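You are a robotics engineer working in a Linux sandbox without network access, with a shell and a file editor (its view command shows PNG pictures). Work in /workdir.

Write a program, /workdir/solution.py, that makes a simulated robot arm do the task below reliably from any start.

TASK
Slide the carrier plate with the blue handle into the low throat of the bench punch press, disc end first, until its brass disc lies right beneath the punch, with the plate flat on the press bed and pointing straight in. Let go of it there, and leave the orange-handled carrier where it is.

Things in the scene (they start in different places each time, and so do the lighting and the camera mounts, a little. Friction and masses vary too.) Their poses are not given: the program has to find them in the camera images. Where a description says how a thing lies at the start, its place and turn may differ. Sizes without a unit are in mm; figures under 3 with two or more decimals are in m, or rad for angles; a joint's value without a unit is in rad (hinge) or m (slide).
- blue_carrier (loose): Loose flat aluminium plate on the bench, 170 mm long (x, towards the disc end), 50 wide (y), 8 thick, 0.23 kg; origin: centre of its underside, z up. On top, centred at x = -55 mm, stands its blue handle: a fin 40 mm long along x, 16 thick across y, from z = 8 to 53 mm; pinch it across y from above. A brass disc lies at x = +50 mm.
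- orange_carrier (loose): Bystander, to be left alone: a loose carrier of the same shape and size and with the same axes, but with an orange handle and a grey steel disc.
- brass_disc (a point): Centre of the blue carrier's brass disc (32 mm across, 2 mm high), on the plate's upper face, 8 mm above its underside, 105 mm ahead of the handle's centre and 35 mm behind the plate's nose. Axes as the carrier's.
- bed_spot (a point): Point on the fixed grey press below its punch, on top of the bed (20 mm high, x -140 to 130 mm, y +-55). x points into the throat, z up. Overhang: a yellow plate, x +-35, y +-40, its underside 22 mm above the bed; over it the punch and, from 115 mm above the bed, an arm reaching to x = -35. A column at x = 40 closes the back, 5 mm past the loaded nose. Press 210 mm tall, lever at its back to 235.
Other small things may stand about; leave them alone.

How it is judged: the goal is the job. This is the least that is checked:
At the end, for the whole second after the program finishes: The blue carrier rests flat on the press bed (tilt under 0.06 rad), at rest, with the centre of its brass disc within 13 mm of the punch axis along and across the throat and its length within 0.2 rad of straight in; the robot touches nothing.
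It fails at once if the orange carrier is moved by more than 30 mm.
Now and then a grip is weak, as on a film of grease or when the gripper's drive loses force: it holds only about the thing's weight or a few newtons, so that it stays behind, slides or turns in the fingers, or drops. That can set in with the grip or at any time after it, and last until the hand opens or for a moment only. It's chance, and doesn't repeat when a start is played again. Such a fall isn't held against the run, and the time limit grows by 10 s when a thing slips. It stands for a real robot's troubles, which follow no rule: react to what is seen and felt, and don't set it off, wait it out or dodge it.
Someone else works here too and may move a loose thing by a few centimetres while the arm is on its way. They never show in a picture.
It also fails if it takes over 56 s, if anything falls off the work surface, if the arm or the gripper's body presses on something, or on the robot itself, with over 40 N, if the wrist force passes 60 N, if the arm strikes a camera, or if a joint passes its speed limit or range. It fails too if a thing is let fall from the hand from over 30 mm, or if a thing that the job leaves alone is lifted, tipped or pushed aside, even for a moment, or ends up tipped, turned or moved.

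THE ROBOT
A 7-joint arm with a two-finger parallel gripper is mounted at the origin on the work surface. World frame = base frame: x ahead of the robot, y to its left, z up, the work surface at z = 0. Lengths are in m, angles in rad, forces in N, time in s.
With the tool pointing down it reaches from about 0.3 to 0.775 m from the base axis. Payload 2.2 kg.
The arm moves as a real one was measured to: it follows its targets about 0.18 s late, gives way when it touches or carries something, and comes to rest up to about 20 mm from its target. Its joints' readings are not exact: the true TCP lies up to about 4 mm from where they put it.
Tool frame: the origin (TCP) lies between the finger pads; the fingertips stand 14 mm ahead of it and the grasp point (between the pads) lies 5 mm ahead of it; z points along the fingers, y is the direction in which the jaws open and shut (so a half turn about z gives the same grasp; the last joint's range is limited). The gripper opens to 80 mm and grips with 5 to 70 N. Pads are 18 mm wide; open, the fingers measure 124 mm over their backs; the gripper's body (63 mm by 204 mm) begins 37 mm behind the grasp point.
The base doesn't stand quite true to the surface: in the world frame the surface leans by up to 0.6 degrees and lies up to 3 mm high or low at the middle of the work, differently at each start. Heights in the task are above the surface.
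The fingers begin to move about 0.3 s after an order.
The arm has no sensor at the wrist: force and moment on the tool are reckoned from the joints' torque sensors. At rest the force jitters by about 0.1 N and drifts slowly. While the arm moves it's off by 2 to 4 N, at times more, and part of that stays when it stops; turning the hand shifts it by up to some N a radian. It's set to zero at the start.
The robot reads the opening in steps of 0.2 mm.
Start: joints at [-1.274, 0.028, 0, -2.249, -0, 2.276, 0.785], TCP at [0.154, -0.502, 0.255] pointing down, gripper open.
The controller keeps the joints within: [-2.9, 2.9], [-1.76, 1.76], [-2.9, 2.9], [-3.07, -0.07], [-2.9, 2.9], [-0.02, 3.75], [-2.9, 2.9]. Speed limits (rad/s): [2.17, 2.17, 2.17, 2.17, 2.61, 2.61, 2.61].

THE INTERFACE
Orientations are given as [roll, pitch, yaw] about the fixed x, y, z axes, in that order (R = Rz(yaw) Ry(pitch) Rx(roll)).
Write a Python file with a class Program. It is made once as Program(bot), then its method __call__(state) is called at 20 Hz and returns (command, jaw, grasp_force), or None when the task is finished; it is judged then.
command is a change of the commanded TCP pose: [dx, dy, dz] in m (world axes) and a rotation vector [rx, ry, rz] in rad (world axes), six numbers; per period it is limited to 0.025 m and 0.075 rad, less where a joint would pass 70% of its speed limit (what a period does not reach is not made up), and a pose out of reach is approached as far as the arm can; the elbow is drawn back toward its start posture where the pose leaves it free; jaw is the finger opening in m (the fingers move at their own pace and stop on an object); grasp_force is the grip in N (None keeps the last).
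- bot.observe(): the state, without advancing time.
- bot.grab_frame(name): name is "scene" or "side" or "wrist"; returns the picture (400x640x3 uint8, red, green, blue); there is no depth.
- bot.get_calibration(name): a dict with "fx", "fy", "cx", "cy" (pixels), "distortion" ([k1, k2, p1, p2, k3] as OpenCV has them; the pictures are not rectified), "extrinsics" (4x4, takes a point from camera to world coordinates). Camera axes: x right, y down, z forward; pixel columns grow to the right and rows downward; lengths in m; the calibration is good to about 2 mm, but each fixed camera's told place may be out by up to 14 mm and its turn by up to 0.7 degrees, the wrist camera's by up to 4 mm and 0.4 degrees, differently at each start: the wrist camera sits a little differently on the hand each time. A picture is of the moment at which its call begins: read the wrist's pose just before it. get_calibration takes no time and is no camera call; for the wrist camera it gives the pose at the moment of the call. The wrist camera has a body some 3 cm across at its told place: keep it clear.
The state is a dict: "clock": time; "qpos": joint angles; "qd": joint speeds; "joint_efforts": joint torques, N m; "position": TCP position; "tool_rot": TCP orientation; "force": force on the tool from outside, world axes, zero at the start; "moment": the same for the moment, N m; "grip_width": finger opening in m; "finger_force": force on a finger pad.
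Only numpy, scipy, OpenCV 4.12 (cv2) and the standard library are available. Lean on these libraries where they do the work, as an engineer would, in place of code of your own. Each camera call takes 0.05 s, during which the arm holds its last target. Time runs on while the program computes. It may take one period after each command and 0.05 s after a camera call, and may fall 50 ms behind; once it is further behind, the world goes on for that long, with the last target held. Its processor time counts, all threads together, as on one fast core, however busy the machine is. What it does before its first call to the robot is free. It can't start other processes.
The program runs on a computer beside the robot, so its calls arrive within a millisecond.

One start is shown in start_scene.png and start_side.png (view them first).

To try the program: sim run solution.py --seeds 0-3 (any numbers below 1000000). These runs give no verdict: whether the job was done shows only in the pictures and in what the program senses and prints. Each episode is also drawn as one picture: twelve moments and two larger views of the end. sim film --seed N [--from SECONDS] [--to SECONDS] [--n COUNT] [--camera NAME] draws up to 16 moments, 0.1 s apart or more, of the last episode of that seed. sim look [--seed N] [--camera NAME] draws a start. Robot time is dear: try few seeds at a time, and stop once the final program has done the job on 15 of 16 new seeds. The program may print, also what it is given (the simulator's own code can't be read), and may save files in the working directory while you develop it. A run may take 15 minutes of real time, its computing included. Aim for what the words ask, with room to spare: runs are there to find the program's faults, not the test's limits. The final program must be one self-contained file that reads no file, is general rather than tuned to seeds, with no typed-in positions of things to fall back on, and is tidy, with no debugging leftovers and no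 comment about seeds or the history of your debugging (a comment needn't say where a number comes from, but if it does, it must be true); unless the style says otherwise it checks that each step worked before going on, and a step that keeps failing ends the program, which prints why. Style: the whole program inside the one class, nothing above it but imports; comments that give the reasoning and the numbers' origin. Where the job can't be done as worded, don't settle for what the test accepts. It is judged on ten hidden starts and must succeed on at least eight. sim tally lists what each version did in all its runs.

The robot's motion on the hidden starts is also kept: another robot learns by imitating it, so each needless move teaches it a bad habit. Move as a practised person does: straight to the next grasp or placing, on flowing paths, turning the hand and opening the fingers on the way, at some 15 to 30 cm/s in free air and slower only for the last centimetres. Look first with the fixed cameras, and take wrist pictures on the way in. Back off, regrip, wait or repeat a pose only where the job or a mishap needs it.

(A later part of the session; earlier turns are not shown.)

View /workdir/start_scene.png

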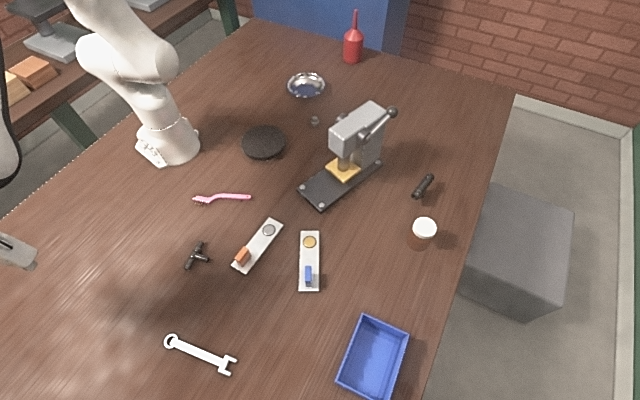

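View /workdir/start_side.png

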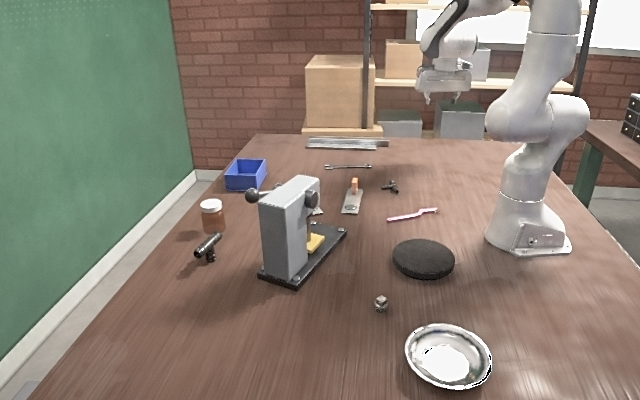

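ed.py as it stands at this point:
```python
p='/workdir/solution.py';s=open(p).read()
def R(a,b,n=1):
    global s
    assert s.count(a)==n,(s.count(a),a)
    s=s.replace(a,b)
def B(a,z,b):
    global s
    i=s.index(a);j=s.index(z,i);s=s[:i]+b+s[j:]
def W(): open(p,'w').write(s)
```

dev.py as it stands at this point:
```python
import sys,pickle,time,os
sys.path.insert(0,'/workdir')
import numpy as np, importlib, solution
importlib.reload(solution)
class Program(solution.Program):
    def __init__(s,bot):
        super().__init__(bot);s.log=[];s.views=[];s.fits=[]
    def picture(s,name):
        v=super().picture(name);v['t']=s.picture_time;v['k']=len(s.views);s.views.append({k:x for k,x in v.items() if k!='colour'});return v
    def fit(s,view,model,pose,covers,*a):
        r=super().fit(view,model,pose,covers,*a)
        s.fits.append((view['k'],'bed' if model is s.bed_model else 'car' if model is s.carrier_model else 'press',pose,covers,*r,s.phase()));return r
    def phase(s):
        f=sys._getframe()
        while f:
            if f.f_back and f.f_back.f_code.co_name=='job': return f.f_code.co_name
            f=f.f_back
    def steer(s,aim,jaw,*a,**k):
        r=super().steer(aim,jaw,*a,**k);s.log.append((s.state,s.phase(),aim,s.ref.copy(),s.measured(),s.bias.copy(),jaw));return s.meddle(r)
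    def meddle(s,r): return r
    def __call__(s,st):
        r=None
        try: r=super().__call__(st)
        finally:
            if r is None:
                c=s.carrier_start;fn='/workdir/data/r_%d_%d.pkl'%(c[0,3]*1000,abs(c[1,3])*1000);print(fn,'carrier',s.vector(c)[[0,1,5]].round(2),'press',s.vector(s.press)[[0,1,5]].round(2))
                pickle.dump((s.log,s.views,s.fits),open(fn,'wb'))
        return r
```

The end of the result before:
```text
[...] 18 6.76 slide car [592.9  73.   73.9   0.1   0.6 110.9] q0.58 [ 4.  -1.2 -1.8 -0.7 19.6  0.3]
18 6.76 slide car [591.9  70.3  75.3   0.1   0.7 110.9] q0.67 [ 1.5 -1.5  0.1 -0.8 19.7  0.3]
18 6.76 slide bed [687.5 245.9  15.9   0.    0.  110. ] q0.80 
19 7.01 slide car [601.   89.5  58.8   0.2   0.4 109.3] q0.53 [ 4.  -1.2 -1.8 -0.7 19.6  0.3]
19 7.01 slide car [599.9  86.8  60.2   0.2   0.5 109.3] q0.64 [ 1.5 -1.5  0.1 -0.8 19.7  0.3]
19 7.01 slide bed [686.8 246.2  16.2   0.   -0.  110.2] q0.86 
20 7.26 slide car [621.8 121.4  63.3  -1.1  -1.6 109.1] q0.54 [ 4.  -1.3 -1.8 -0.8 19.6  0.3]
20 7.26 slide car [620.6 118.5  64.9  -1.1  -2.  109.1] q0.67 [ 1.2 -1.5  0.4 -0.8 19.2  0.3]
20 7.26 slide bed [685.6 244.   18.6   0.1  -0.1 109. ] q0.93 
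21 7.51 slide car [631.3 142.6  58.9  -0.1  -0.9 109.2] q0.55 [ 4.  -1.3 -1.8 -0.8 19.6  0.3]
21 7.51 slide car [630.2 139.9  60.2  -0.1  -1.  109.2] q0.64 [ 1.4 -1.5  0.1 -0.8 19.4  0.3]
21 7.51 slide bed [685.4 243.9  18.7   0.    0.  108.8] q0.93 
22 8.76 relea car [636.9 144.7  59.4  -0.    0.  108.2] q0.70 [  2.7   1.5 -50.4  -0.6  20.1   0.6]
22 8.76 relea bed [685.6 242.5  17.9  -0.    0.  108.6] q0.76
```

```bash
cd /workdir; python3 show.py 354_144 fp 2.5 9| cut -c1-185
```

View /workdir/m.png

```text
6 2.52 grasp car [ 355.5 -147.2   37.5    0.1   -0.2    2.8] q0.66 [ -1.4  16.5 -91.2  -0.6  18.   -9.6]
7 2.77 grasp car [ 356.1 -147.3   38.6    0.1   -0.2    2.9] q0.68 [  2.9  18.1 -79.1   0.2  18.   -6.2]
8 3.02 grasp car [ 355.7 -145.6   37.7   -0.1   -0.2    3. ] q0.51 [ -2.8   9.2 -58.7   0.6  20.6  -3.8]
9 3.27 grasp car [ 355.2 -146.    37.6    0.2   -0.1    3. ] q0.64 [  3.6  -0.6 -19.1  -0.6  19.3  -1.6]
10 4.08 grasp car [ 356.9 -150.1   38.     0.1    0.     7.6] q0.62 [-1.2 -2.7 -4.4  0.6 20.1  4.5]
11 4.33 carry car [ 357.  -150.6   38.7   -0.     0.     7.5] q0.73 [-1.2 -2.7 -4.5  0.6 20.1  4.4]
11 4.33 carry car [ 357.  -150.6   38.    -0.    -1.6    7.5] q0.70 [-1.3 -2.6 -5.1  0.6 18.5  4.4]
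12 4.58 carry car [ 356.4 -153.7   53.8   -0.3    1.5    8. ] q0.73 [-1.2 -2.7 -4.5  0.6 20.2  4.4]
12 4.58 carry car [ 356.4 -153.6   53.4   -0.3    0.5    8. ] q0.68 [-1.3 -2.6 -4.9  0.6 19.1  4.4]
13 4.83 carry car [ 366.4 -147.3   78.7   -1.9    1.6   15.4] q0.71 [-1.2 -2.7 -4.5  0.6 20.2  4.4]
13 4.83 carry car [ 366.1 -147.3   78.3   -1.9   -0.3   15.5] q0.67 [-1.6 -2.7 -4.8  0.6 18.2  4.4]
14 5.08 carry car [ 403.1 -122.4  104.4   -0.3   -0.    36.1] q0.67 [-1.3 -2.7 -4.5  0.6 20.2  4.4]
14 5.08 carry car [ 403.8 -122.1  104.1   -0.3    4.7   36.1] q0.75 [-0.6 -2.6 -4.9  0.6 24.9  4.5]
15 5.33 carry car [ 444.7 -110.1  117.    -0.9   -0.7   61. ] q0.67 [-1.2 -2.7 -4.5  0.6 20.2  4.4]
15 5.33 carry car [ 444.3 -110.4  116.8   -0.9   -2.9   61. ] q0.73 [-1.7 -2.7 -4.5  0.6 17.9  4.4]
16 5.58 carry car [472.9 -91.7 107.4  -0.4   0.3  78.9] q0.69 [-1.2 -2.7 -4.4  0.6 20.1  4.4]
16 5.58 carry car [472.7 -91.8 107.2  -0.4  -2.4  78.9] q0.62 [-1.4 -2.6 -4.6  0.6 17.4  4.4]
17 5.83 carry car [493.3 -73.5 104.2  -0.1  -0.1  91.7] q0.76 [-1.1 -2.7 -4.4  0.6 20.1  4.4]
17 5.83 carry car [493.2 -73.6 104.1  -0.1  -2.3  91.7] q0.68 [-1.3 -2.7 -4.5  0.6 18.   4.4]
18 6.08 carry car [499.5 -65.7  89.9   0.7  -0.1  99.3] q0.67 [-1.2 -2.7 -4.4  0.6 20.1  4.4]
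18 6.08 carry car [499.3 -66.   89.9   0.7  -2.7  99.3] q0.72 [-1.4 -2.7 -4.3  0.6 17.6  4.4]
18 6.08 carry bed [623.  118.2  15.6   0.   -0.  101.6] q0.57 
19 6.33 slide car [505.6 -58.8  65.1   1.1   0.3 102.2] q0.08 [-1.2 -2.7 -4.5  0.5 20.1  4.5]
19 6.33 slide car [505.4 -59.2  61.5   1.1  12.2 102.3] q0.36 [-2.4 -2.7 -7.9  0.6 32.1  4.5]
19 6.33 slide bed [624.4 121.7  17.   -0.    0.  102.5] q0.84 
20 6.42 slide car [514.6 -50.8  61.8  -0.1  -0.2 103.6] q0.16 [-1.2 -2.7 -4.4  0.5 20.1  4.5]
20 6.42 slide car [513.6 -52.5  58.1  -0.1   0.2 103.6] q0.48 [-3.8 -2.8 -7.7  0.5 20.5  4.4]
20 6.42 slide bed [625.7 122.5  16.7   0.   -0.  102. ] q0.50 
21 6.67 slide car [532.4 -24.2  60.9  -0.9  -0.4 103.6] q0.42 [-3.8 -2.8 -7.7  0.5 20.5  4.4]
21 6.67 slide car [532.8 -23.5  61.2  -0.9   7.2 103.5] q0.50 [-2.9 -2.7 -7.5  0.6 28.1  4.4]
21 6.67 slide car [532.4 -24.1  61.1  -0.9  -0.1 103.7] q0.47 [-3.7 -2.7 -7.5  0.5 20.8  4.5]
21 6.67 slide bed [625.7 122.1  15.2  -0.   -0.  101.3] q0.38 
22 6.92 slide car [548.    6.   59.6  -0.9  -0.4 102.5] q0.46 [-3.8 -2.8 -7.7  0.5 20.5  4.4]
22 6.92 slide car [548.    6.1  59.6  -0.9   0.1 102.5] q0.48 [-3.7 -2.7 -7.7  0.5 21.   4.4]
22 6.92 slide car [548.3   6.8  59.7  -0.8   6.9 102.5] q0.51 [-3.  -2.7 -7.8  0.6 27.8  4.5]
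22 6.92 slide bed [623.7 120.5  17.9  -0.   -0.  101.1] q0.51 
23 7.17 slide car [562.8  19.   59.2  -0.8  -0.3 101.8] q0.47 [-3.8 -2.8 -7.7  0.5 20.5  4.3]
23 7.17 slide car [563.1  19.7  59.5  -0.8   5.  101.8] q0.53 [-2.9 -2.6 -7.6  0.6 25.9  4.4]
23 7.17 slide car [563.4  20.1  59.1  -0.7   8.1 101.8] q0.36 [-2.5 -2.6 -8.   0.6 29.   4.5]
23 7.17 slide bed [623.9 121.4  18.    0.1  -0.1 100.9] q0.67 
24 7.42 slide car [569.5  29.   58.9  -0.5  -0.3 101.1] q0.43 [-3.8 -2.8 -7.7  0.5 20.5  4.4]
24 7.42 slide car [570.   30.   58.9  -0.5   5.6 101.1] q0.56 [-2.8 -2.6 -7.9  0.6 26.4  4.4]
24 7.42 slide car [570.3  30.4  58.8  -0.4   8.9 101.1] q0.44 [-2.2 -2.7 -8.1  0.6 29.7  4.5]
24 7.42 slide bed [622.8 121.1  18.    0.1  -0.  101.1] q0.98 
25 8.57 relea car [569.5  30.9  60.7   0.   -0.   96.2] q0.68 [ -0.3   3.  -53.1  -0.4  20.6   0.3]
25 8.57 relea bed [622.2 119.6  19.3   0.1   0.  101.2] q0.92
```

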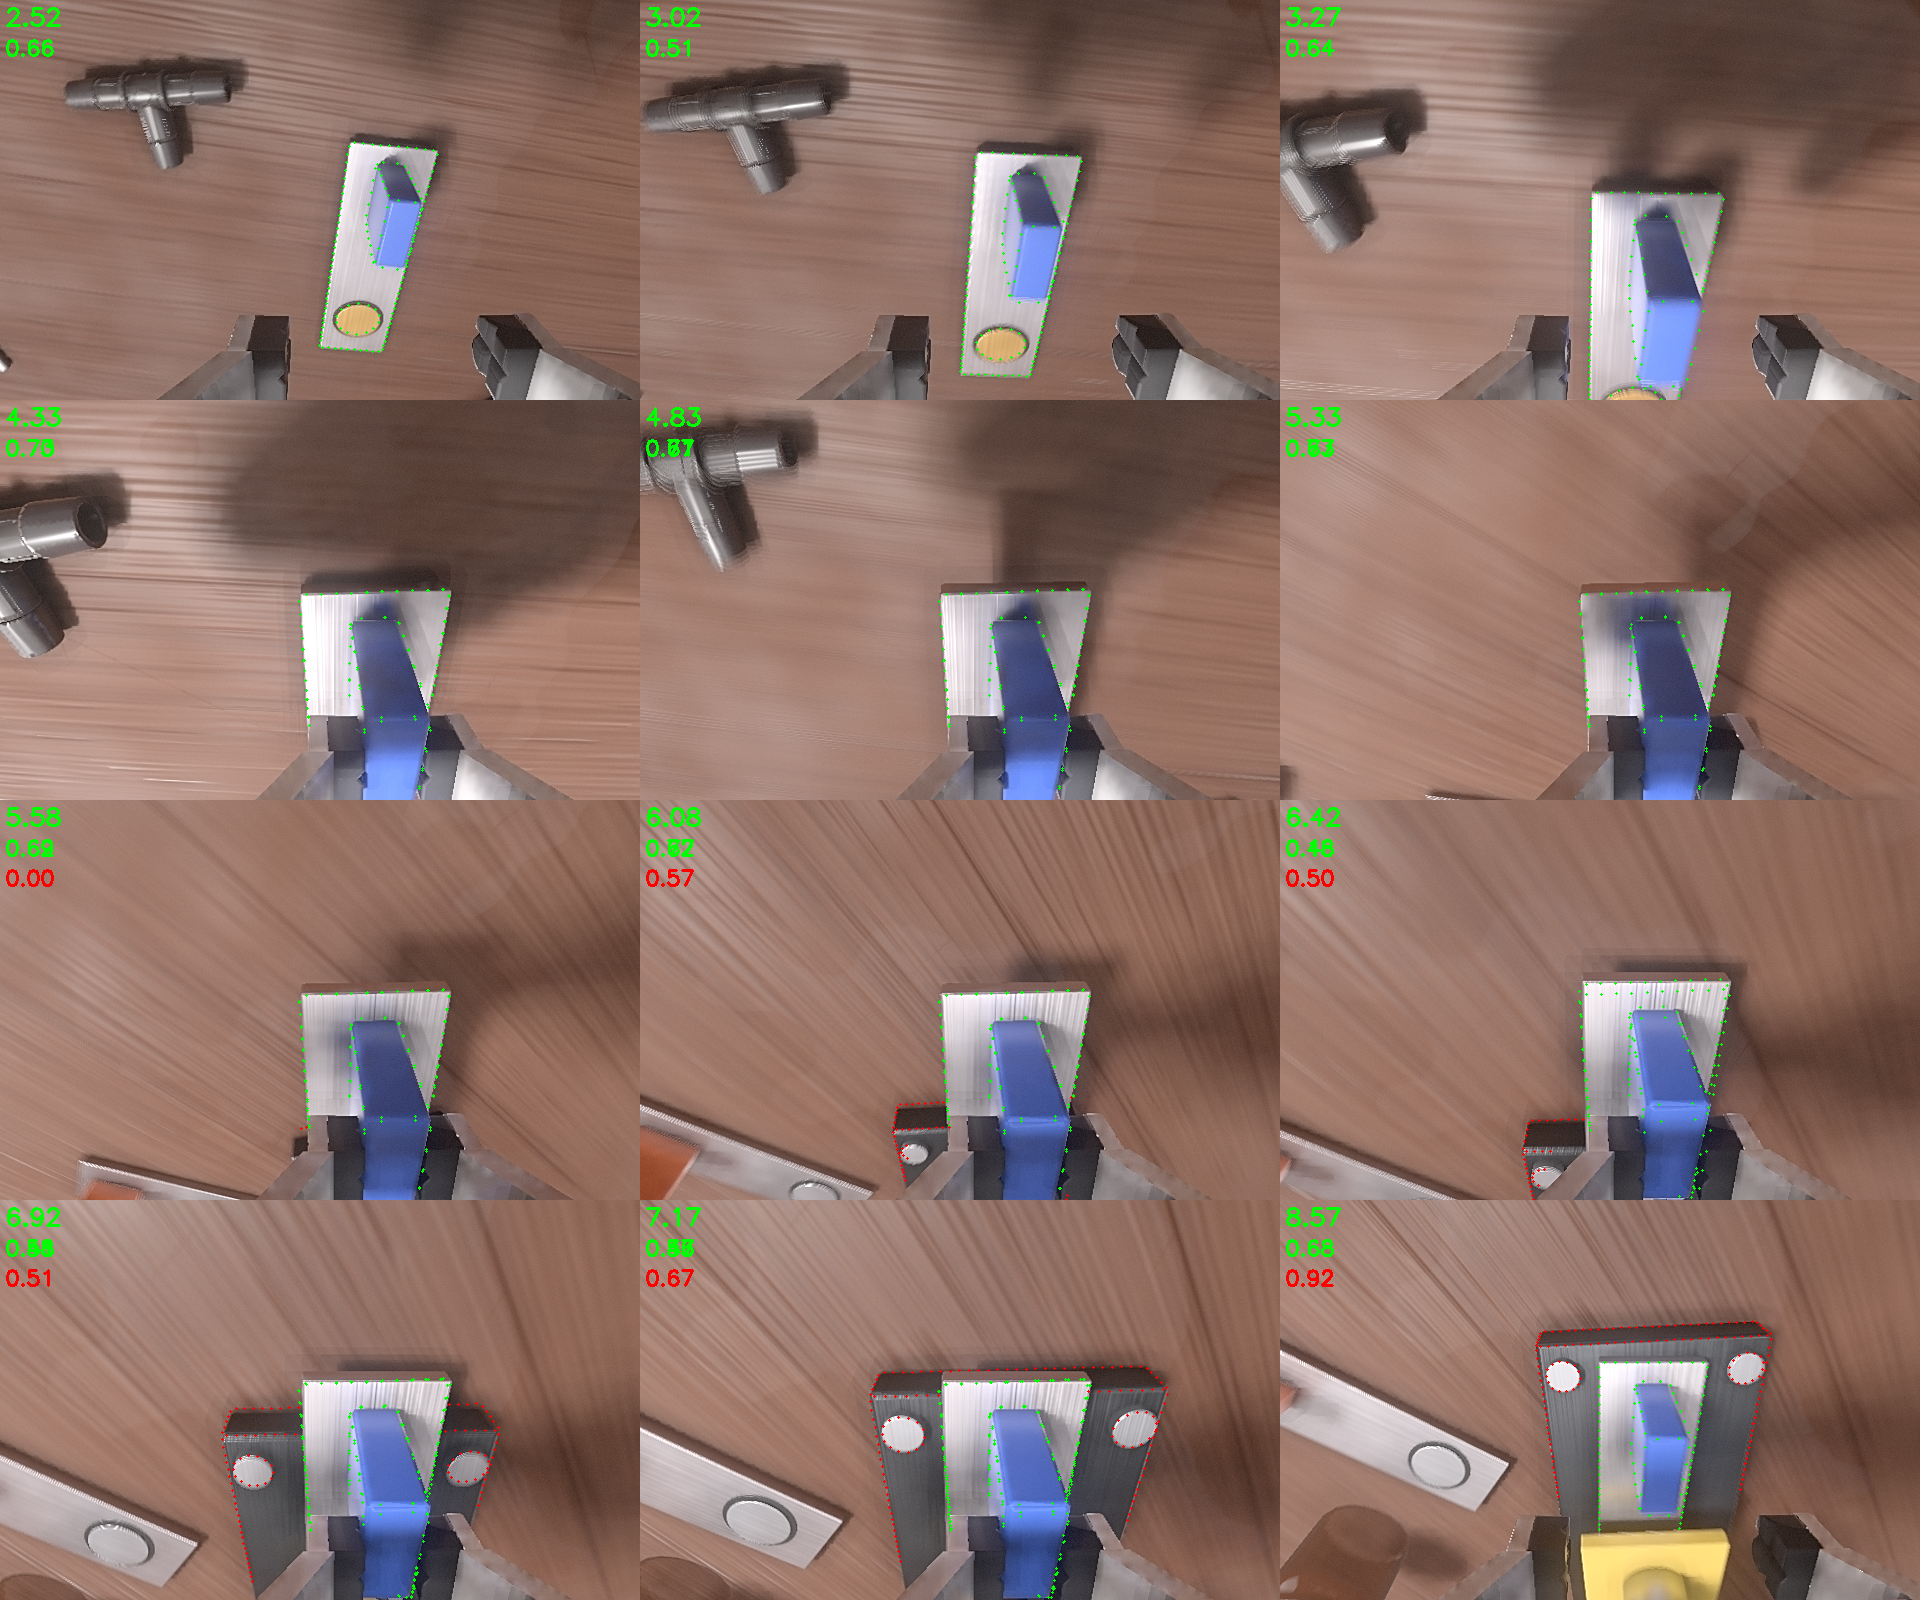

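```bash
cd /workdir; python3 - <<'E'
from ed import *
B('''    def steer(self''','''        step = self.ref + self.bias''','''    def steer(self, aim, jaw, speed, climb):
        """One period's order: moves the reference smoothly toward aim, and the arm after it."""
        now = self.state["clock"]
        dt = np.clip(now - self.history[-1][0], 0.05, 0.1)
        scale = np.r_[1, 1, 1, [self.TURN_LEVER] * 3]

        # The arm sags and sticks by a centimetre or so. A PI term on its error against where it
        # should be by now takes that out; the gains are low enough to be stable with the lag.
        past = np.array(self.history[-12:]).T
        due = np.array([np.interp(now - self.LAG, past[0], axis) for axis in past[1:]])
        self.late = due - self.measured()
        if not self.pressing():
            self.sag = np.clip(self.sag + 2.0 * dt * self.late, -0.12 / scale, 0.12 / scale)
        self.bias += 0.6 * (self.sag + 0.6 * self.late - self.bias)

        # Near the wrist's limits other joints must race, and the controller drops whatever would
        # take them past 70% of their speed. Ease off before that, or if the arm falls behind.
        effort = np.max(np.abs(self.state["qd"]) / self.JOINT_SPEEDS)
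        ease = min(np.interp(effort, [0.5, 0.65], [1, 0.5]),
                   np.interp(np.linalg.norm(self.late * scale), [0.012, 0.025], [1, 0.3]))

        # Height is paced on its own; level travel and turning end together.
        error = (aim - self.ref) * scale
        for axes, top in (([0, 1, 3, 4, 5], speed), ([2], climb)):
            part = np.zeros(6)
            part[axes] = error[axes]
            distance = max(np.linalg.norm(part[:3]), np.linalg.norm(part[3:]), 1e-9)
            pace = ease * min(top, np.sqrt(2 * self.BRAKING * distance), distance / 0.15)
            change = part[axes] / distance * pace - self.velocity[axes]
            self.velocity[axes] += change * min(1, self.SPEED_UP * dt / max(np.linalg.norm(change), 1e-9))
        self.ref = self.ref + self.velocity / scale * dt

''')
R("self.velocity, self.sag, self.bias = np.zeros((3, 6))","self.velocity, self.late, self.sag, self.bias = np.zeros((4, 6))")
R(", correct=False","")
R("    PICTURE_PERIOD","    JOINT_SPEEDS = np.array([2.17] * 4 + [2.61] * 3)\n    PICTURE_PERIOD")
R('''            off, above = self.offset(goal, self.ref), self.ref[2] - goal[2]
''','''            off, above = self.remaining(goal)
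''',3)
R('''    @staticmethod
    def shifted''','''    def remaining(self, goal):
        """Level distance to goal, with any unusual straying of the arm added, and height above it."""
        stray = max(0.0, np.linalg.norm(self.late[:2]) - 0.008)
        return self.offset(goal, self.ref) + stray, self.ref[2] - goal[2]

    @staticmethod
    def shifted''')
R('''        # Between the pads it can only shift in their plane and pitch.
''','''        # Between the pads it can shift in their plane and pitch, and square up by a little.
''')
R("[0.004, 0.0003, 0.004, 0.002, 0.05, 0.002]","[0.004, 0.0005, 0.004, 0.003, 0.05, 0.03]")
B('''        # Seen from above the tail''','''        self.misses = 0 if''','''        # Seen from above the tail, the fitted pitch wanders by some 0.04 rad, so a new pitch is
        # believed only if it fits much better than the old one.
        seat = np.linalg.inv(view["hand"]) @ pose
        pitched = abs(self.vector(seat)[4] - self.vector(self.in_hand)[4]) > 0.02
        if quality > max(unmoved + (0.2 if pitched else 0.08), self.GOOD_FIT):
            self.in_hand = seat
''')
W()
E
sim run dev.py --seeds 9,15 | grep -v drawn;  python3 show.py 409_45 l 4.5 14| cut -c1-185; echo; python3 show.py 354_144 l 2.0 9| cut -c1-185
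```

```text
seed 9: ran (15.5 s, 0.1 s of it while the program computed)
  peaks (forces smoothed over 0.04 s; joint_speed as a share of its limit): {'wrist_N': 3.87, 'joint_speed': 0.67}; upsets: ['blue_carrier was moved 22 mm at 3.9 s']
  printed:
     14.2 s  disc -0.1 mm along and +1.0 mm across from the punch, turned -0.001 rad
    /workdir/data/r_409_45.pkl carrier [ 0.41 -0.05  0.02] press [0.62 0.25 1.55]
seed 15: ran (11.17 s, 0.23 s of it while the program computed)
  peaks (forces smoothed over 0.04 s; joint_speed as a share of its limit): {'wrist_N': 5.34, 'joint_speed': 0.63}
  printed:
      9.9 s  disc -0.1 mm along and -7.9 mm across from the punch, turned -0.052 rad
    /workdir/data/r_354_144.pkl carrier [ 0.35 -0.14  0.05] press [0.62 0.12 1.01]
2 run
4.60 grasp [398 -66 100   0 -20 624] aim [  1   5 -34   0   0   6] err [ -5 -10  27   0   1 -11] bias [ 7 -2  0  0 -1  2] F [-6 -2  1] 56 0 [ 0.01  0.07  2.99 -2.45]
4.80 grasp [399 -61  76   0 -20 629] aim [  0   1 -34   0   0   1] err [-5 -8 34  0  0 -7] bias [ 9 -1 -3  0 -1  2] F [-7 -2  0] 56 0 [ 0.03  0.22  3.06 -2.65]
5.00 grasp [399 -60  55   0 -20 631] aim [  0   0 -16   0   0   0] err [-2 -2 30  0  0 -2] bias [ 9 -2 -5  0 -1  2] F [-6 -2  1] 56 0 [ 0.12  0.31  3.14 -2.77]
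5.15 grasp [399 -59  45   0 -20 631] aim [ 0  0 -6  0  0  0] err [-1  0 21  0  1  0] bias [ 9 -3 -5  0 -1  1] F [-6 -2 -1] 56 0 [ 0.18  0.31  3.2  -2.79]
5.35 grasp [400 -59  41   0 -20 631] aim [ 0  0 -1  0  0  0] err [-1 -2  5  0  1 -1] bias [ 9 -1 -2  0 -2  2] F [-6 -2 -1] 56 0 [ 0.22  0.31  3.26 -2.8 ]
5.50 grasp [400 -59  40   0 -20 631] aim [0 0 0 0 0 0] err [ 0 -2 -1  0  1  0] bias [ 9  0 -1  0 -2  2] F [-6 -3 -2] 56 0 [ 0.22  0.29  3.28 -2.8 ]
5.65 grasp [400 -59  40   0 -20 631] aim [0 0 0 0 0 0] err [ 1 -1 -1  0  0  1] bias [ 8  0 -1  0 -2  1] F [-6 -3 -1] 50 0 [ 0.22  0.28  3.28 -2.8 ]
5.80 grasp [400 -59  40   0 -20 631] aim [0 0 0 0 0 0] err [ 2  0 -1  0  0  2] bias [ 7  0 -1  0 -2  0] F [-6 -4 -2] 35 0 [ 0.22  0.28  3.28 -2.8 ]
5.95 grasp [400 -59  40   0 -20 631] aim [0 0 0 0 0 0] err [ 2  0 -1  0  0  2] bias [ 6 -1  0  0 -2  0] F [-6 -4 -2] 20 0 [ 0.22  0.27  3.28 -2.8 ]
6.15 carry [400 -59  66   0 -20 631] aim [ 0  0 48  0  0  0] err [  3   1 -27   0   0   1] bias [ 5 -1  0  0 -2  0] F [-7 -3 -4] 16 59 [ 0.22  0.26  3.28 -2.78]
6.35 carry [400 -59  90   0 -20 630] aim [ 283   16   25    0    0 -470] err [  5   1 -43   0   0   2] bias [ 3 -1  8  0 -2  0] F [-6 -4 -8] 16 59 [ 0.22  0.25  3.26 -2.76]
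6.55 carry [409 -58 102   0 -20 616] aim [ 274   18   12    0    0 -456] err [  1  -2 -30   1   0  14] bias [-3 -1 16 -1 -2  0] F [-5 -2 -7] 16 59 [ 0.21  0.23  3.17 -2.72]
6.70 carry [418 -58 110   0 -20 600] aim [ 261   26    4    0    0 -440] err [ -7  -5 -14   0   0  25] bias [-5  2 11 -1 -2  0] F [-5 -3 -6] 16 59 [ 0.16  0.12  3.1  -2.58]
6.90 carry [426 -57 112   0 -20 587] aim [ 250   32    2    0    0 -427] err [-15  -1  -4   0  -1  26] bias [ 0  1  8  0 -1 -5] F [-6 -3 -6] 16 59 [ 0.1  -0.09  3.07 -2.28]
7.10 carry [429 -56 113   0 -20 581] aim [ 244   34    1    0    0 -421] err [-19   1  -5   0   0  18] bias [ 10  -1  11  -1  -2 -10] F [-6 -3 -5] 16 59 [ 0.06 -0.26  3.05 -1.99]
7.30 carry [437 -55 114   0 -20 567] aim [ 235   36    0    0    0 -407] err [-18  -1   0   0   0  19] bias [ 14  -1  11  -1  -2 -11] F [-7 -1 -7] 16 59 [ 0.02 -0.34  3.01 -1.78]
7.45 carry [446 -53 114   0 -20 551] aim [ 222   42    0    0    0 -391] err [-18  -3   4   0   0  27] bias [ 12   0   7  -1  -1 -10] F [-8 -1 -5] 16 59 [ 0.   -0.38  2.97 -1.66]
7.65 carry [458 -51 114   0 -20 531] aim [ 206   47    0    0    0 -371] err [-20  -2   2   0   0  30] bias [ 14  -1   7  -1  -2 -11] F [-8 -1 -5] 16 59 [-0.03 -0.45  2.92 -1.41]
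7.85 carry [469 -48 114   0 -20 511] aim [ 191   50    0    0    0 -351] err [-20  -2  -1   0   1  28] bias [ 16  -1   8  -1  -2 -12] F [-8 -1 -5] 16 59 [-0.05 -0.46  2.86 -1.16]
8.05 carry [480 -45 114   0 -20 489] aim [ 176   52    0    0    0 -329] err [-17  -4   0  -1   0  29] bias [ 15  -1   8   0  -2 -12] F [-8 -1 -7] 16 59 [-0.07 -0.46  2.78 -0.94]
8.20 carry [489 -42 114   0 -20 473] aim [ 163   55    0    0    0 -313] err [-15  -6   1  -1  -1  31] bias [ 15   0   8   0  -2 -14] F [-10   1  -5] 16 59 [-0.08 -0.46  2.73 -0.79]
8.40 carry [500 -38 114   0 -20 452] aim [ 148   57    0    0    0 -291] err [-15  -7   1   0   0  30] bias [ 15   1   7   0  -1 -14] F [-9  1 -5] 16 59 [-0.09 -0.4   2.66 -0.6 ]
8.60 carry [511 -34 114   0 -20 430] aim [ 133   57    0    0    0 -270] err [-15  -7   0   0   0  29] bias [ 16   1   8   0  -2 -14] F [-8  4 -5] 16 59 [-0.09 -0.34  2.58 -0.41]
8.80 carry [521 -29 114   0 -20 408] aim [ 119   56    0    0    0 -248] err [-14  -7   0   0   0  29] bias [ 15   1   8   0  -2 -14] F [-7  3 -4] 16 59 [-0.1  -0.28  2.51 -0.24]
8.95 carry [529 -25 114   0 -20 392] aim [ 108   56    0    0    0 -232] err [-13  -7   0   0   0  30] bias [ 15   1   8   0  -1 -15] F [-6  3 -6] 16 59 [-0.11 -0.23  2.46 -0.12]
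9.15 carry [538 -20 114   0 -20 371] aim [  94   54    0    0    0 -210] err [-12  -8  -1   0   0  29] bias [ 15   2   8   0  -1 -15] F [-6  3 -3] 16 59 [-0.12 -0.17  2.4   0.05]
9.35 carry [548 -14 114   0 -20 349] aim [  81   51    0    0    0 -189] err [-12  -8  -1   0   0  28] bias [ 14   2   9   0  -2 -14] F [-6  4 -5] 16 59 [-0.12 -0.1   2.35  0.23]
9.55 carry [557  -8 114   0 -20 327] aim [  70   47    0    0    0 -167] err [-11  -9  -1   0   0  28] bias [ 14   2   9   0  -2 -14] F [-3  1 -5] 16 59 [-0.13 -0.04  2.31  0.39]
9.70 carry [563  -3 114   0 -20 311] aim [  60   45    0    0    0 -151] err [-11  -9  -1   0   0  29] bias [ 14   3   9   0  -2 -16] F [-5  1 -4] 16 59 [-0.14  0.01  2.28  0.51]
9.90 carry [572   3 114   0 -20 290] aim [  49   40    0    0    0 -129] err [-10  -9  -1   0   0  29] bias [ 13   3  10   0  -2 -15] F [-2  2 -3] 16 59 [-0.14  0.07  2.26  0.69]
10.10 carry [582  10 114   0 -20 268] aim [  55   35    0    0    0 -111] err [-12  -9  -1   0   0  27] bias [ 13   3  10   0  -2 -14] F [-3  1 -6] 16 59 [-0.14  0.13  2.25  0.87]
10.30 carry [592  17 114   0 -20 246] aim [ 41  30   0   0   0 -89] err [-13 -10  -1   0   0  28] bias [ 13   3  10   0  -2 -14] F [-2  1 -5] 16 59 [-0.14  0.19  2.24  1.05]
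10.45 carry [599  23 114   0 -20 230] aim [ 32  26   0   0   0 -73] err [-13 -10   0   0   0  29] bias [ 14   4  10   0  -2 -16] F [-2  1 -5] 16 59 [-0.14  0.23  2.24  1.18]
10.65 carry [608  30 114   0 -20 211] aim [ 22  20   0   0   0 -54] err [-13 -10   0   1  -1  26] bias [ 15   4  10  -1  -1 -15] F [-2  0 -5] 16 59 [-0.15  0.28  2.24  1.37]
10.85 carry [612  38 110   0 -20 194] aim [  9  19  -1   0   0 -38] err [ -8 -10   4   1   0  22] bias [ 15   4  10  -1  -1 -15] F [-1  0 -4] 16 59 [-0.15  0.32  2.27  1.56]
11.05 carry [615  44 109   0 -20 180] aim [  5  12   0   0   0 -24] err [-3 -9  2  1  0 18] bias [ 14   4  10  -1  -1 -15] F [ 0 -2 -5] 16 59 [-0.15  0.35  2.32  1.71]
11.20 carry [618  49 108   0 -20 172] aim [  5   9  -1   0   0 -16] err [-1 -8  0  1  0 16] bias [ 13   4  10  -1  -1 -16] F [-2 -2 -4] 16 59 [-0.15  0.37  2.34  1.81]
11.40 carry [621  53  92   0 -20 164] aim [  2   3 -22   0   0  -6] err [ 0 -7 16  0  0 11] bias [ 10   5  11  -1  -2 -16] F [-2 -3 -3] 16 59 [-0.15  0.39  2.37  1.93]
11.60 carry [622  55  73   0 -20 159] aim [  0   0 -12   0   0  -1] err [ 0 -4 25  0  0  6] bias [ 10   5   9  -1  -2 -16] F [-1 -3 -3] 16 59 [-0.13  0.41  2.42  2.01]
11.80 slide [622  70  63   0 -20 159] aim [ 0 70 -2  0  0  0] err [ -2 -15  15   0   1   2] bias [ 12   5   9  -1  -2 -17] F [-1 -2 -4] 16 59 [-0.12  0.43  2.47  2.05]
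11.95 slide [622  88  61   0 -20 159] aim [ 0 52 -1  0  0  0] err [ -4 -28   3   1   1   0] bias [ 14   3  11  -2  -2 -17] F [-1 -5 -5] 16 59 [-0.11  0.43  2.5   2.07]
12.15 slide [622 112  62   0 -20 159] aim [ 0 27  0  0  0  0] err [ -4 -31  -3   0   0  -1] bias [ 16   6  13  -2  -2 -16] F [-1 -3 -5] 16 59 [-0.07  0.43  2.52  2.11]
12.35 slide [622 129  61   0 -20 159] aim [ 0 10  0  0  0  0] err [ -1 -22   3   0  -1  -1] bias [ 16   5  11  -2  -1 -15] F [ 0 -2 -5] 16 59 [-0.05  0.43  2.52  2.15]
12.55 slide [622 141  58   0 -20 159] aim [ 0  5 -1  0  0  0] err [ -1 -13   6   0  -1   0] bias [ 16   4   8  -2  -1 -15] F [ 0 -4 -4] 16 59 [-0.04  0.4   2.52  2.19]
12.70 slide [622 145  57   0 -20 158] aim [0 2 0 0 0 0] err [-2 -9  4  0  0  0] bias [ 17   3   9  -2  -1 -15] F [ 0 -3 -3] 16 59 [-0.03  0.39  2.53  2.21]
12.90 slide [622 146  57   0 -20 158] aim [0 0 0 0 0 0] err [ 0 -4  0  0  0  0] bias [ 17   6  10  -2  -1 -15] F [-2 -4 -3] 16 59 [-0.03  0.38  2.54  2.23]
13.10 relea [622 146  57   0 -20 158] aim [0 0 0 0 0 0] err [0 0 1 0 0 0] bias [ 16   6   9  -2  -1 -15] F [-1 -4 -4] 16 59 [-0.02  0.37  2.54  2.25]
13.25 relea [622 146  57   0 -20 158] aim [0 0 0 0 0 0] err [0 1 0 0 0 0] bias [ 17   4   9  -2  -1 -15] F [-1 -5 -4] 16 59 [-0.02  0.37  2.54  2.25]
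13.40 relea [622 146  57   0 -20 158] aim [0 0 0 0 0 0] err [0 1 0 0 0 0] bias [ 16   4   9  -2  -1 -15] F [-2 -5 -2] 18 0 [-0.01  0.36  2.55  2.26]
13.55 relea [622 139  66   0 -20 158] aim [  0 -13  51   0   0   0] err [ 2  7 -7  0  0  0] bias [ 15   4   8  -1  -1 -15] F [-2 -4 -2] 31 0 [0.   0.36 2.55 2.26]
13.70 relea [622 130  85   0 -20 158] aim [ 0 -4 32  0  0  0] err [  3  13 -25  -1   0   0] bias [ 14   5   7  -1  -1 -15] F [-2 -2 -4] 46 0 [0.01 0.35 2.55 2.26]
13.85 relea [622 127 100   0 -20 158] aim [ 0 -1 17  0  0  0] err [  7  10 -32  -2   0   0] bias [ 10   4  11   0  -1 -15] F [-1 -3 -4] 55 0 [0.01 0.34 2.54 2.26]
14.00 relea [622 126 110   0 -20 158] aim [0 0 7 0 0 0] err [ 10   5 -25  -2   0   0] bias [  5   3  14   0  -1 -15] F [-1 -2 -4] 56 0 [0.01 0.33 2.51 2.26]

2.07 grasp [ 338 -183  137    0  -18   19] aim [ 18  33  -2   0  -2 -17] err [-20 -29  17  -1   2  16] bias [-3  0  4 -1  0 -2] F [ 0 -4  3] 56 0 [0.36 0.46 2.72 2.6 ]
2.22 grasp [ 345 -170  128    0  -19   12] aim [ 11  20 -16   0  -1 -10] err [-19 -24  20  -1   2  13] bias [ 0  0  0 -1 -1 -2] F [-2 -4  3] 56 0 [0.39 0.5  2.78 2.72]
2.42 grasp [ 352 -155  105    0  -20    6] aim [  4   7 -42   0   0  -3] err [-13 -17  31  -1   1  10] bias [ 0 -1 -1  0 -1 -2] F [ 0 -3  2] 56 0 [0.5  0.57 2.86 2.85]
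2.62 grasp [ 355 -150   85    0  -20    4] aim [  1   3 -46   0   0  -1] err [-13 -14  37  -1   2   8] bias [ 5  3 -7  0 -2 -5] F [ 0 -4  1] 56 0 [0.71 0.61 2.92 2.88]
2.82 grasp [ 355 -149   79    0  -20    3] aim [  1   2 -18   0   0   0] err [-15 -16  34  -1   2   5] bias [ 13  12 -20   1  -3  -8] F [ 0 -5  2] 56 0 [0.92 0.63 2.96 2.88]
2.97 grasp [ 355 -148   76    0  -20    3] aim [  1   1 -15   0   0   0] err [-13 -13  32  -1   1   4] bias [ 17  17 -31   1  -2  -9] F [ 0 -5  3] 56 0 [0.92 0.65 3.   2.88]
3.17 grasp [ 356 -148   71    0  -20    3] aim [  1   1 -21   0   0   0] err [-11  -7  31   0   0   3] bias [ 21  18 -41   1  -2 -10] F [ 1 -5  2] 56 0 [0.74 0.67 3.04 2.88]
3.37 grasp [ 356 -147   65    0  -20    3] aim [  0   1 -26   0   0   0] err [-10  -3  30   0   0   3] bias [ 24  17 -50   1  -2 -11] F [ 1 -5  2] 56 0 [0.56 0.69 3.07 2.88]
3.57 grasp [ 356 -147   56    0  -20    3] aim [  0   0 -18   0   0   0] err [-9 -3 27  0  0  2] bias [ 27  17 -54   1  -2 -11] F [-2 -3  4] 56 0 [0.51 0.7  3.12 2.88]
3.83 grasp [ 356 -146   41    0  -20    3] aim [ 0  0 -3  0  0  0] err [-5 -4 26  0  0 -1] bias [ 28  19 -56   1  -2 -10] F [-2 -3  4] 56 0 [0.51 0.7  3.18 2.88]
3.98 grasp [ 356 -146   38    0  -20    3] aim [ 0  0 -1  0  0  0] err [-4 -2 17  0  0 -1] bias [ 28  19 -59   1  -2  -9] F [-1 -3  3] 56 0 [0.52 0.71 3.23 2.88]
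4.12 grasp [ 356 -146   37    0  -20    3] aim [0 0 0 0 0 0] err [-3  0  7  0  0 -1] bias [ 29  18 -59   1  -2  -9] F [-1 -3  2] 56 0 [0.54 0.71 3.27 2.87]
4.28 grasp [ 356 -146   37    0  -20    3] aim [0 0 0 0 0 0] err [-3 -1  1  1  0 -1] bias [ 30  19 -57   0  -2  -9] F [-2 -3  1] 54 0 [0.54 0.71 3.28 2.86]
4.42 grasp [ 356 -146   37    0  -20    3] aim [0 0 0 0 0 0] err [-1 -2  1  1  0 -1] bias [ 29  20 -57   0  -2  -9] F [-3 -3  1] 40 0 [0.54 0.71 3.29 2.85]
4.58 grasp [ 356 -146   37    0  -20    3] aim [0 0 0 0 0 0] err [ 0 -1  1  1  0 -1] bias [ 29  20 -57   0  -2  -9] F [-4 -2  3] 25 1 [0.54 0.71 3.29 2.85]
4.78 carry [ 356 -146   57    0  -20    3] aim [ 0  0 57  0  0  0] err [  1  -1 -18   1   0   0] bias [ 28  20 -58   0  -2  -9] F [-3 -4  0] 16 59 [0.54 0.71 3.29 2.85]
4.97 carry [ 356 -146   83    0  -20    3] aim [ 0  0 30  0  0  0] err [  1  -2 -42   1   0  -1] bias [ 28  21 -54  -1  -2  -8] F [-3 -3 -3] 16 59 [0.53 0.72 3.27 2.85]
5.12 carry [ 367 -143   94    0  -20    9] aim [161  53  19   0   0  89] err [ -7  -7 -42   0   1  -5] bias [ 26  23 -43  -1  -3  -9] F [-1 -3 -2] 16 59 [0.46 0.72 3.21 2.85]
5.33 carry [ 389 -135  103    0  -20   21] aim [134  52  10   0   0  76] err [-22 -16 -26  -1   1 -13] bias [ 22  27 -36   0  -3 -10] F [-1 -4 -2] 16 59 [0.24 0.72 3.11 2.85]
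5.53 carry [ 422 -120  112    0  -20   41] aim [94 47  2  0  0 57] err [-42 -16 -14  -1   0 -23] bias [ 25  25 -39   1  -3 -10] F [ 0 -3 -1] 16 59 [0.1  0.65 3.03 2.86]
5.72 carry [ 450 -105  113    0  -20   58] aim [63 36  0  0  0 40] err [-48 -16  -4   0   0 -26] bias [ 31  21 -40   0  -3  -9] F [-3 -2 -2] 16 59 [0.08 0.56 2.95 2.83]
5.88 carry [463 -96 113   0 -20  67] aim [46 31  0  0  0 31] err [-37 -17   3   0  -1 -22] bias [ 37  22 -43   0  -2  -6] F [-2 -5  0] 16 59 [0.08 0.51 2.89 2.76]
6.08 carry [481 -83 113   0 -20  79] aim [26 20  0  0  0 18] err [-26 -20   3  -1  -1 -18] bias [ 36  26 -45   1  -2  -5] F [-1 -3  0] 16 59 [0.09 0.47 2.83 2.66]
6.28 carry [494 -72 110   0 -20  88] aim [10 12 -8  0  0  9] err [-19 -15  -1   0   0 -13] bias [ 36  26 -41   0  -2  -6] F [ 0 -1  1] 16 59 [0.11 0.43 2.8  2.59]
6.47 carry [501 -64  91   0 -20  95] aim [  3   4 -19   0   0   3] err [-11 -10  17   0   0  -9] bias [ 36  25 -38   0  -2  -5] F [ 0 -1  0] 16 59 [0.13 0.41 2.77 2.54]
6.62 carry [503 -61  77   0 -20  97] aim [  1   1 -16   0   0   1] err [-7 -7 26  0  0 -6] bias [ 36  25 -41   1  -2  -5] F [ 0 -2  1] 16 59 [0.14 0.4  2.77 2.5 ]
6.83 slide [508 -52  65   0 -20  97] aim [50 82 -4  0  0  0] err [-10 -10  20   2   0  -2] bias [ 39  26 -44  -1  -2  -4] F [0 0 1] 16 59 [0.15 0.4  2.77 2.46]
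7.03 slide [522 -33  62   0 -20  97] aim [45 64  0  0  0  0] err [-17 -24   3   1   0   0] bias [ 38  25 -42  -1  -2  -5] F [ 0 -3  1] 16 59 [0.16 0.4  2.81 2.44]
7.22 slide [536 -13  61   0 -20  97] aim [31 45  0  0  0  0] err [-18 -29  -2   0   0   2] bias [ 39  28 -39  -1  -2  -6] F [ 0 -5  0] 16 59 [0.16 0.39 2.83 2.46]
7.38 slide [546   2  60   0 -20  98] aim [21 30 -1  0  0  0] err [-16 -26   2  -1  -1   2] bias [ 38  28 -40   0  -2  -7] F [-1 -4 -1] 16 59 [0.16 0.38 2.83 2.51]
7.58 slide [558  20  58   0 -20  97] aim [10 15 -1  0  0  0] err [-15 -18   5  -1  -1   2] bias [ 38  24 -42   0  -1  -7] F [-1 -1  1] 16 59 [0.16 0.35 2.83 2.58]
7.78 slide [564  30  59   0 -20  97] aim [1 3 0 0 0 0] err [ -8 -13   0  -1  -1   1] bias [ 38  24 -42   0  -1  -8] F [-1 -2  1] 16 59 [0.15 0.33 2.83 2.64]
7.97 slide [565  32  60   0 -20  96] aim [0 1 0 0 0 0] err [ 0 -8  0 -1 -1  1] bias [ 37  28 -43   1  -1  -8] F [-2 -2  2] 16 59 [0.14 0.32 2.82 2.67]
8.12 slide [565  32  60   0 -20  96] aim [0 0 0 0 0 0] err [ 2 -3  0 -1 -1  1] bias [ 36  28 -43   1  -1  -8] F [-1 -3  2] 16 59 [0.14 0.32 2.81 2.68]
8.32 slide [564  32  60   0 -20  96] aim [0 0 0 0 0 0] err [ 3  0  0 -1  0  0] bias [ 35  28 -43   1  -1  -8] F [ 0 -3  3] 16 59 [0.13 0.32 2.81 2.7 ]
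8.53 slide [564  32  60   0 -20  96] aim [0 0 0 0 0 0] err [ 3  0  0 -1  0  0] bias [ 34  28 -43   1  -1  -8] F [ 0 -3  4] 16 59 [0.13 0.32 2.81 2.7 ]
8.72 relea [564  32  60   0 -20  96] aim [0 0 0 0 0 0] err [3 0 0 0 0 0] bias [ 32  27 -43   1   0  -8] F [ 1 -2  4] 16 60 [0.13 0.32 2.81 2.7 ]
8.88 relea [564  32  60   0 -20  96] aim [0 0 0 0 0 0] err [3 0 0 0 0 0] bias [ 31  27 -43   1   0  -8] F [ 1 -2  4] 16 60 [0.13 0.32 2.81 2.7 ]
```

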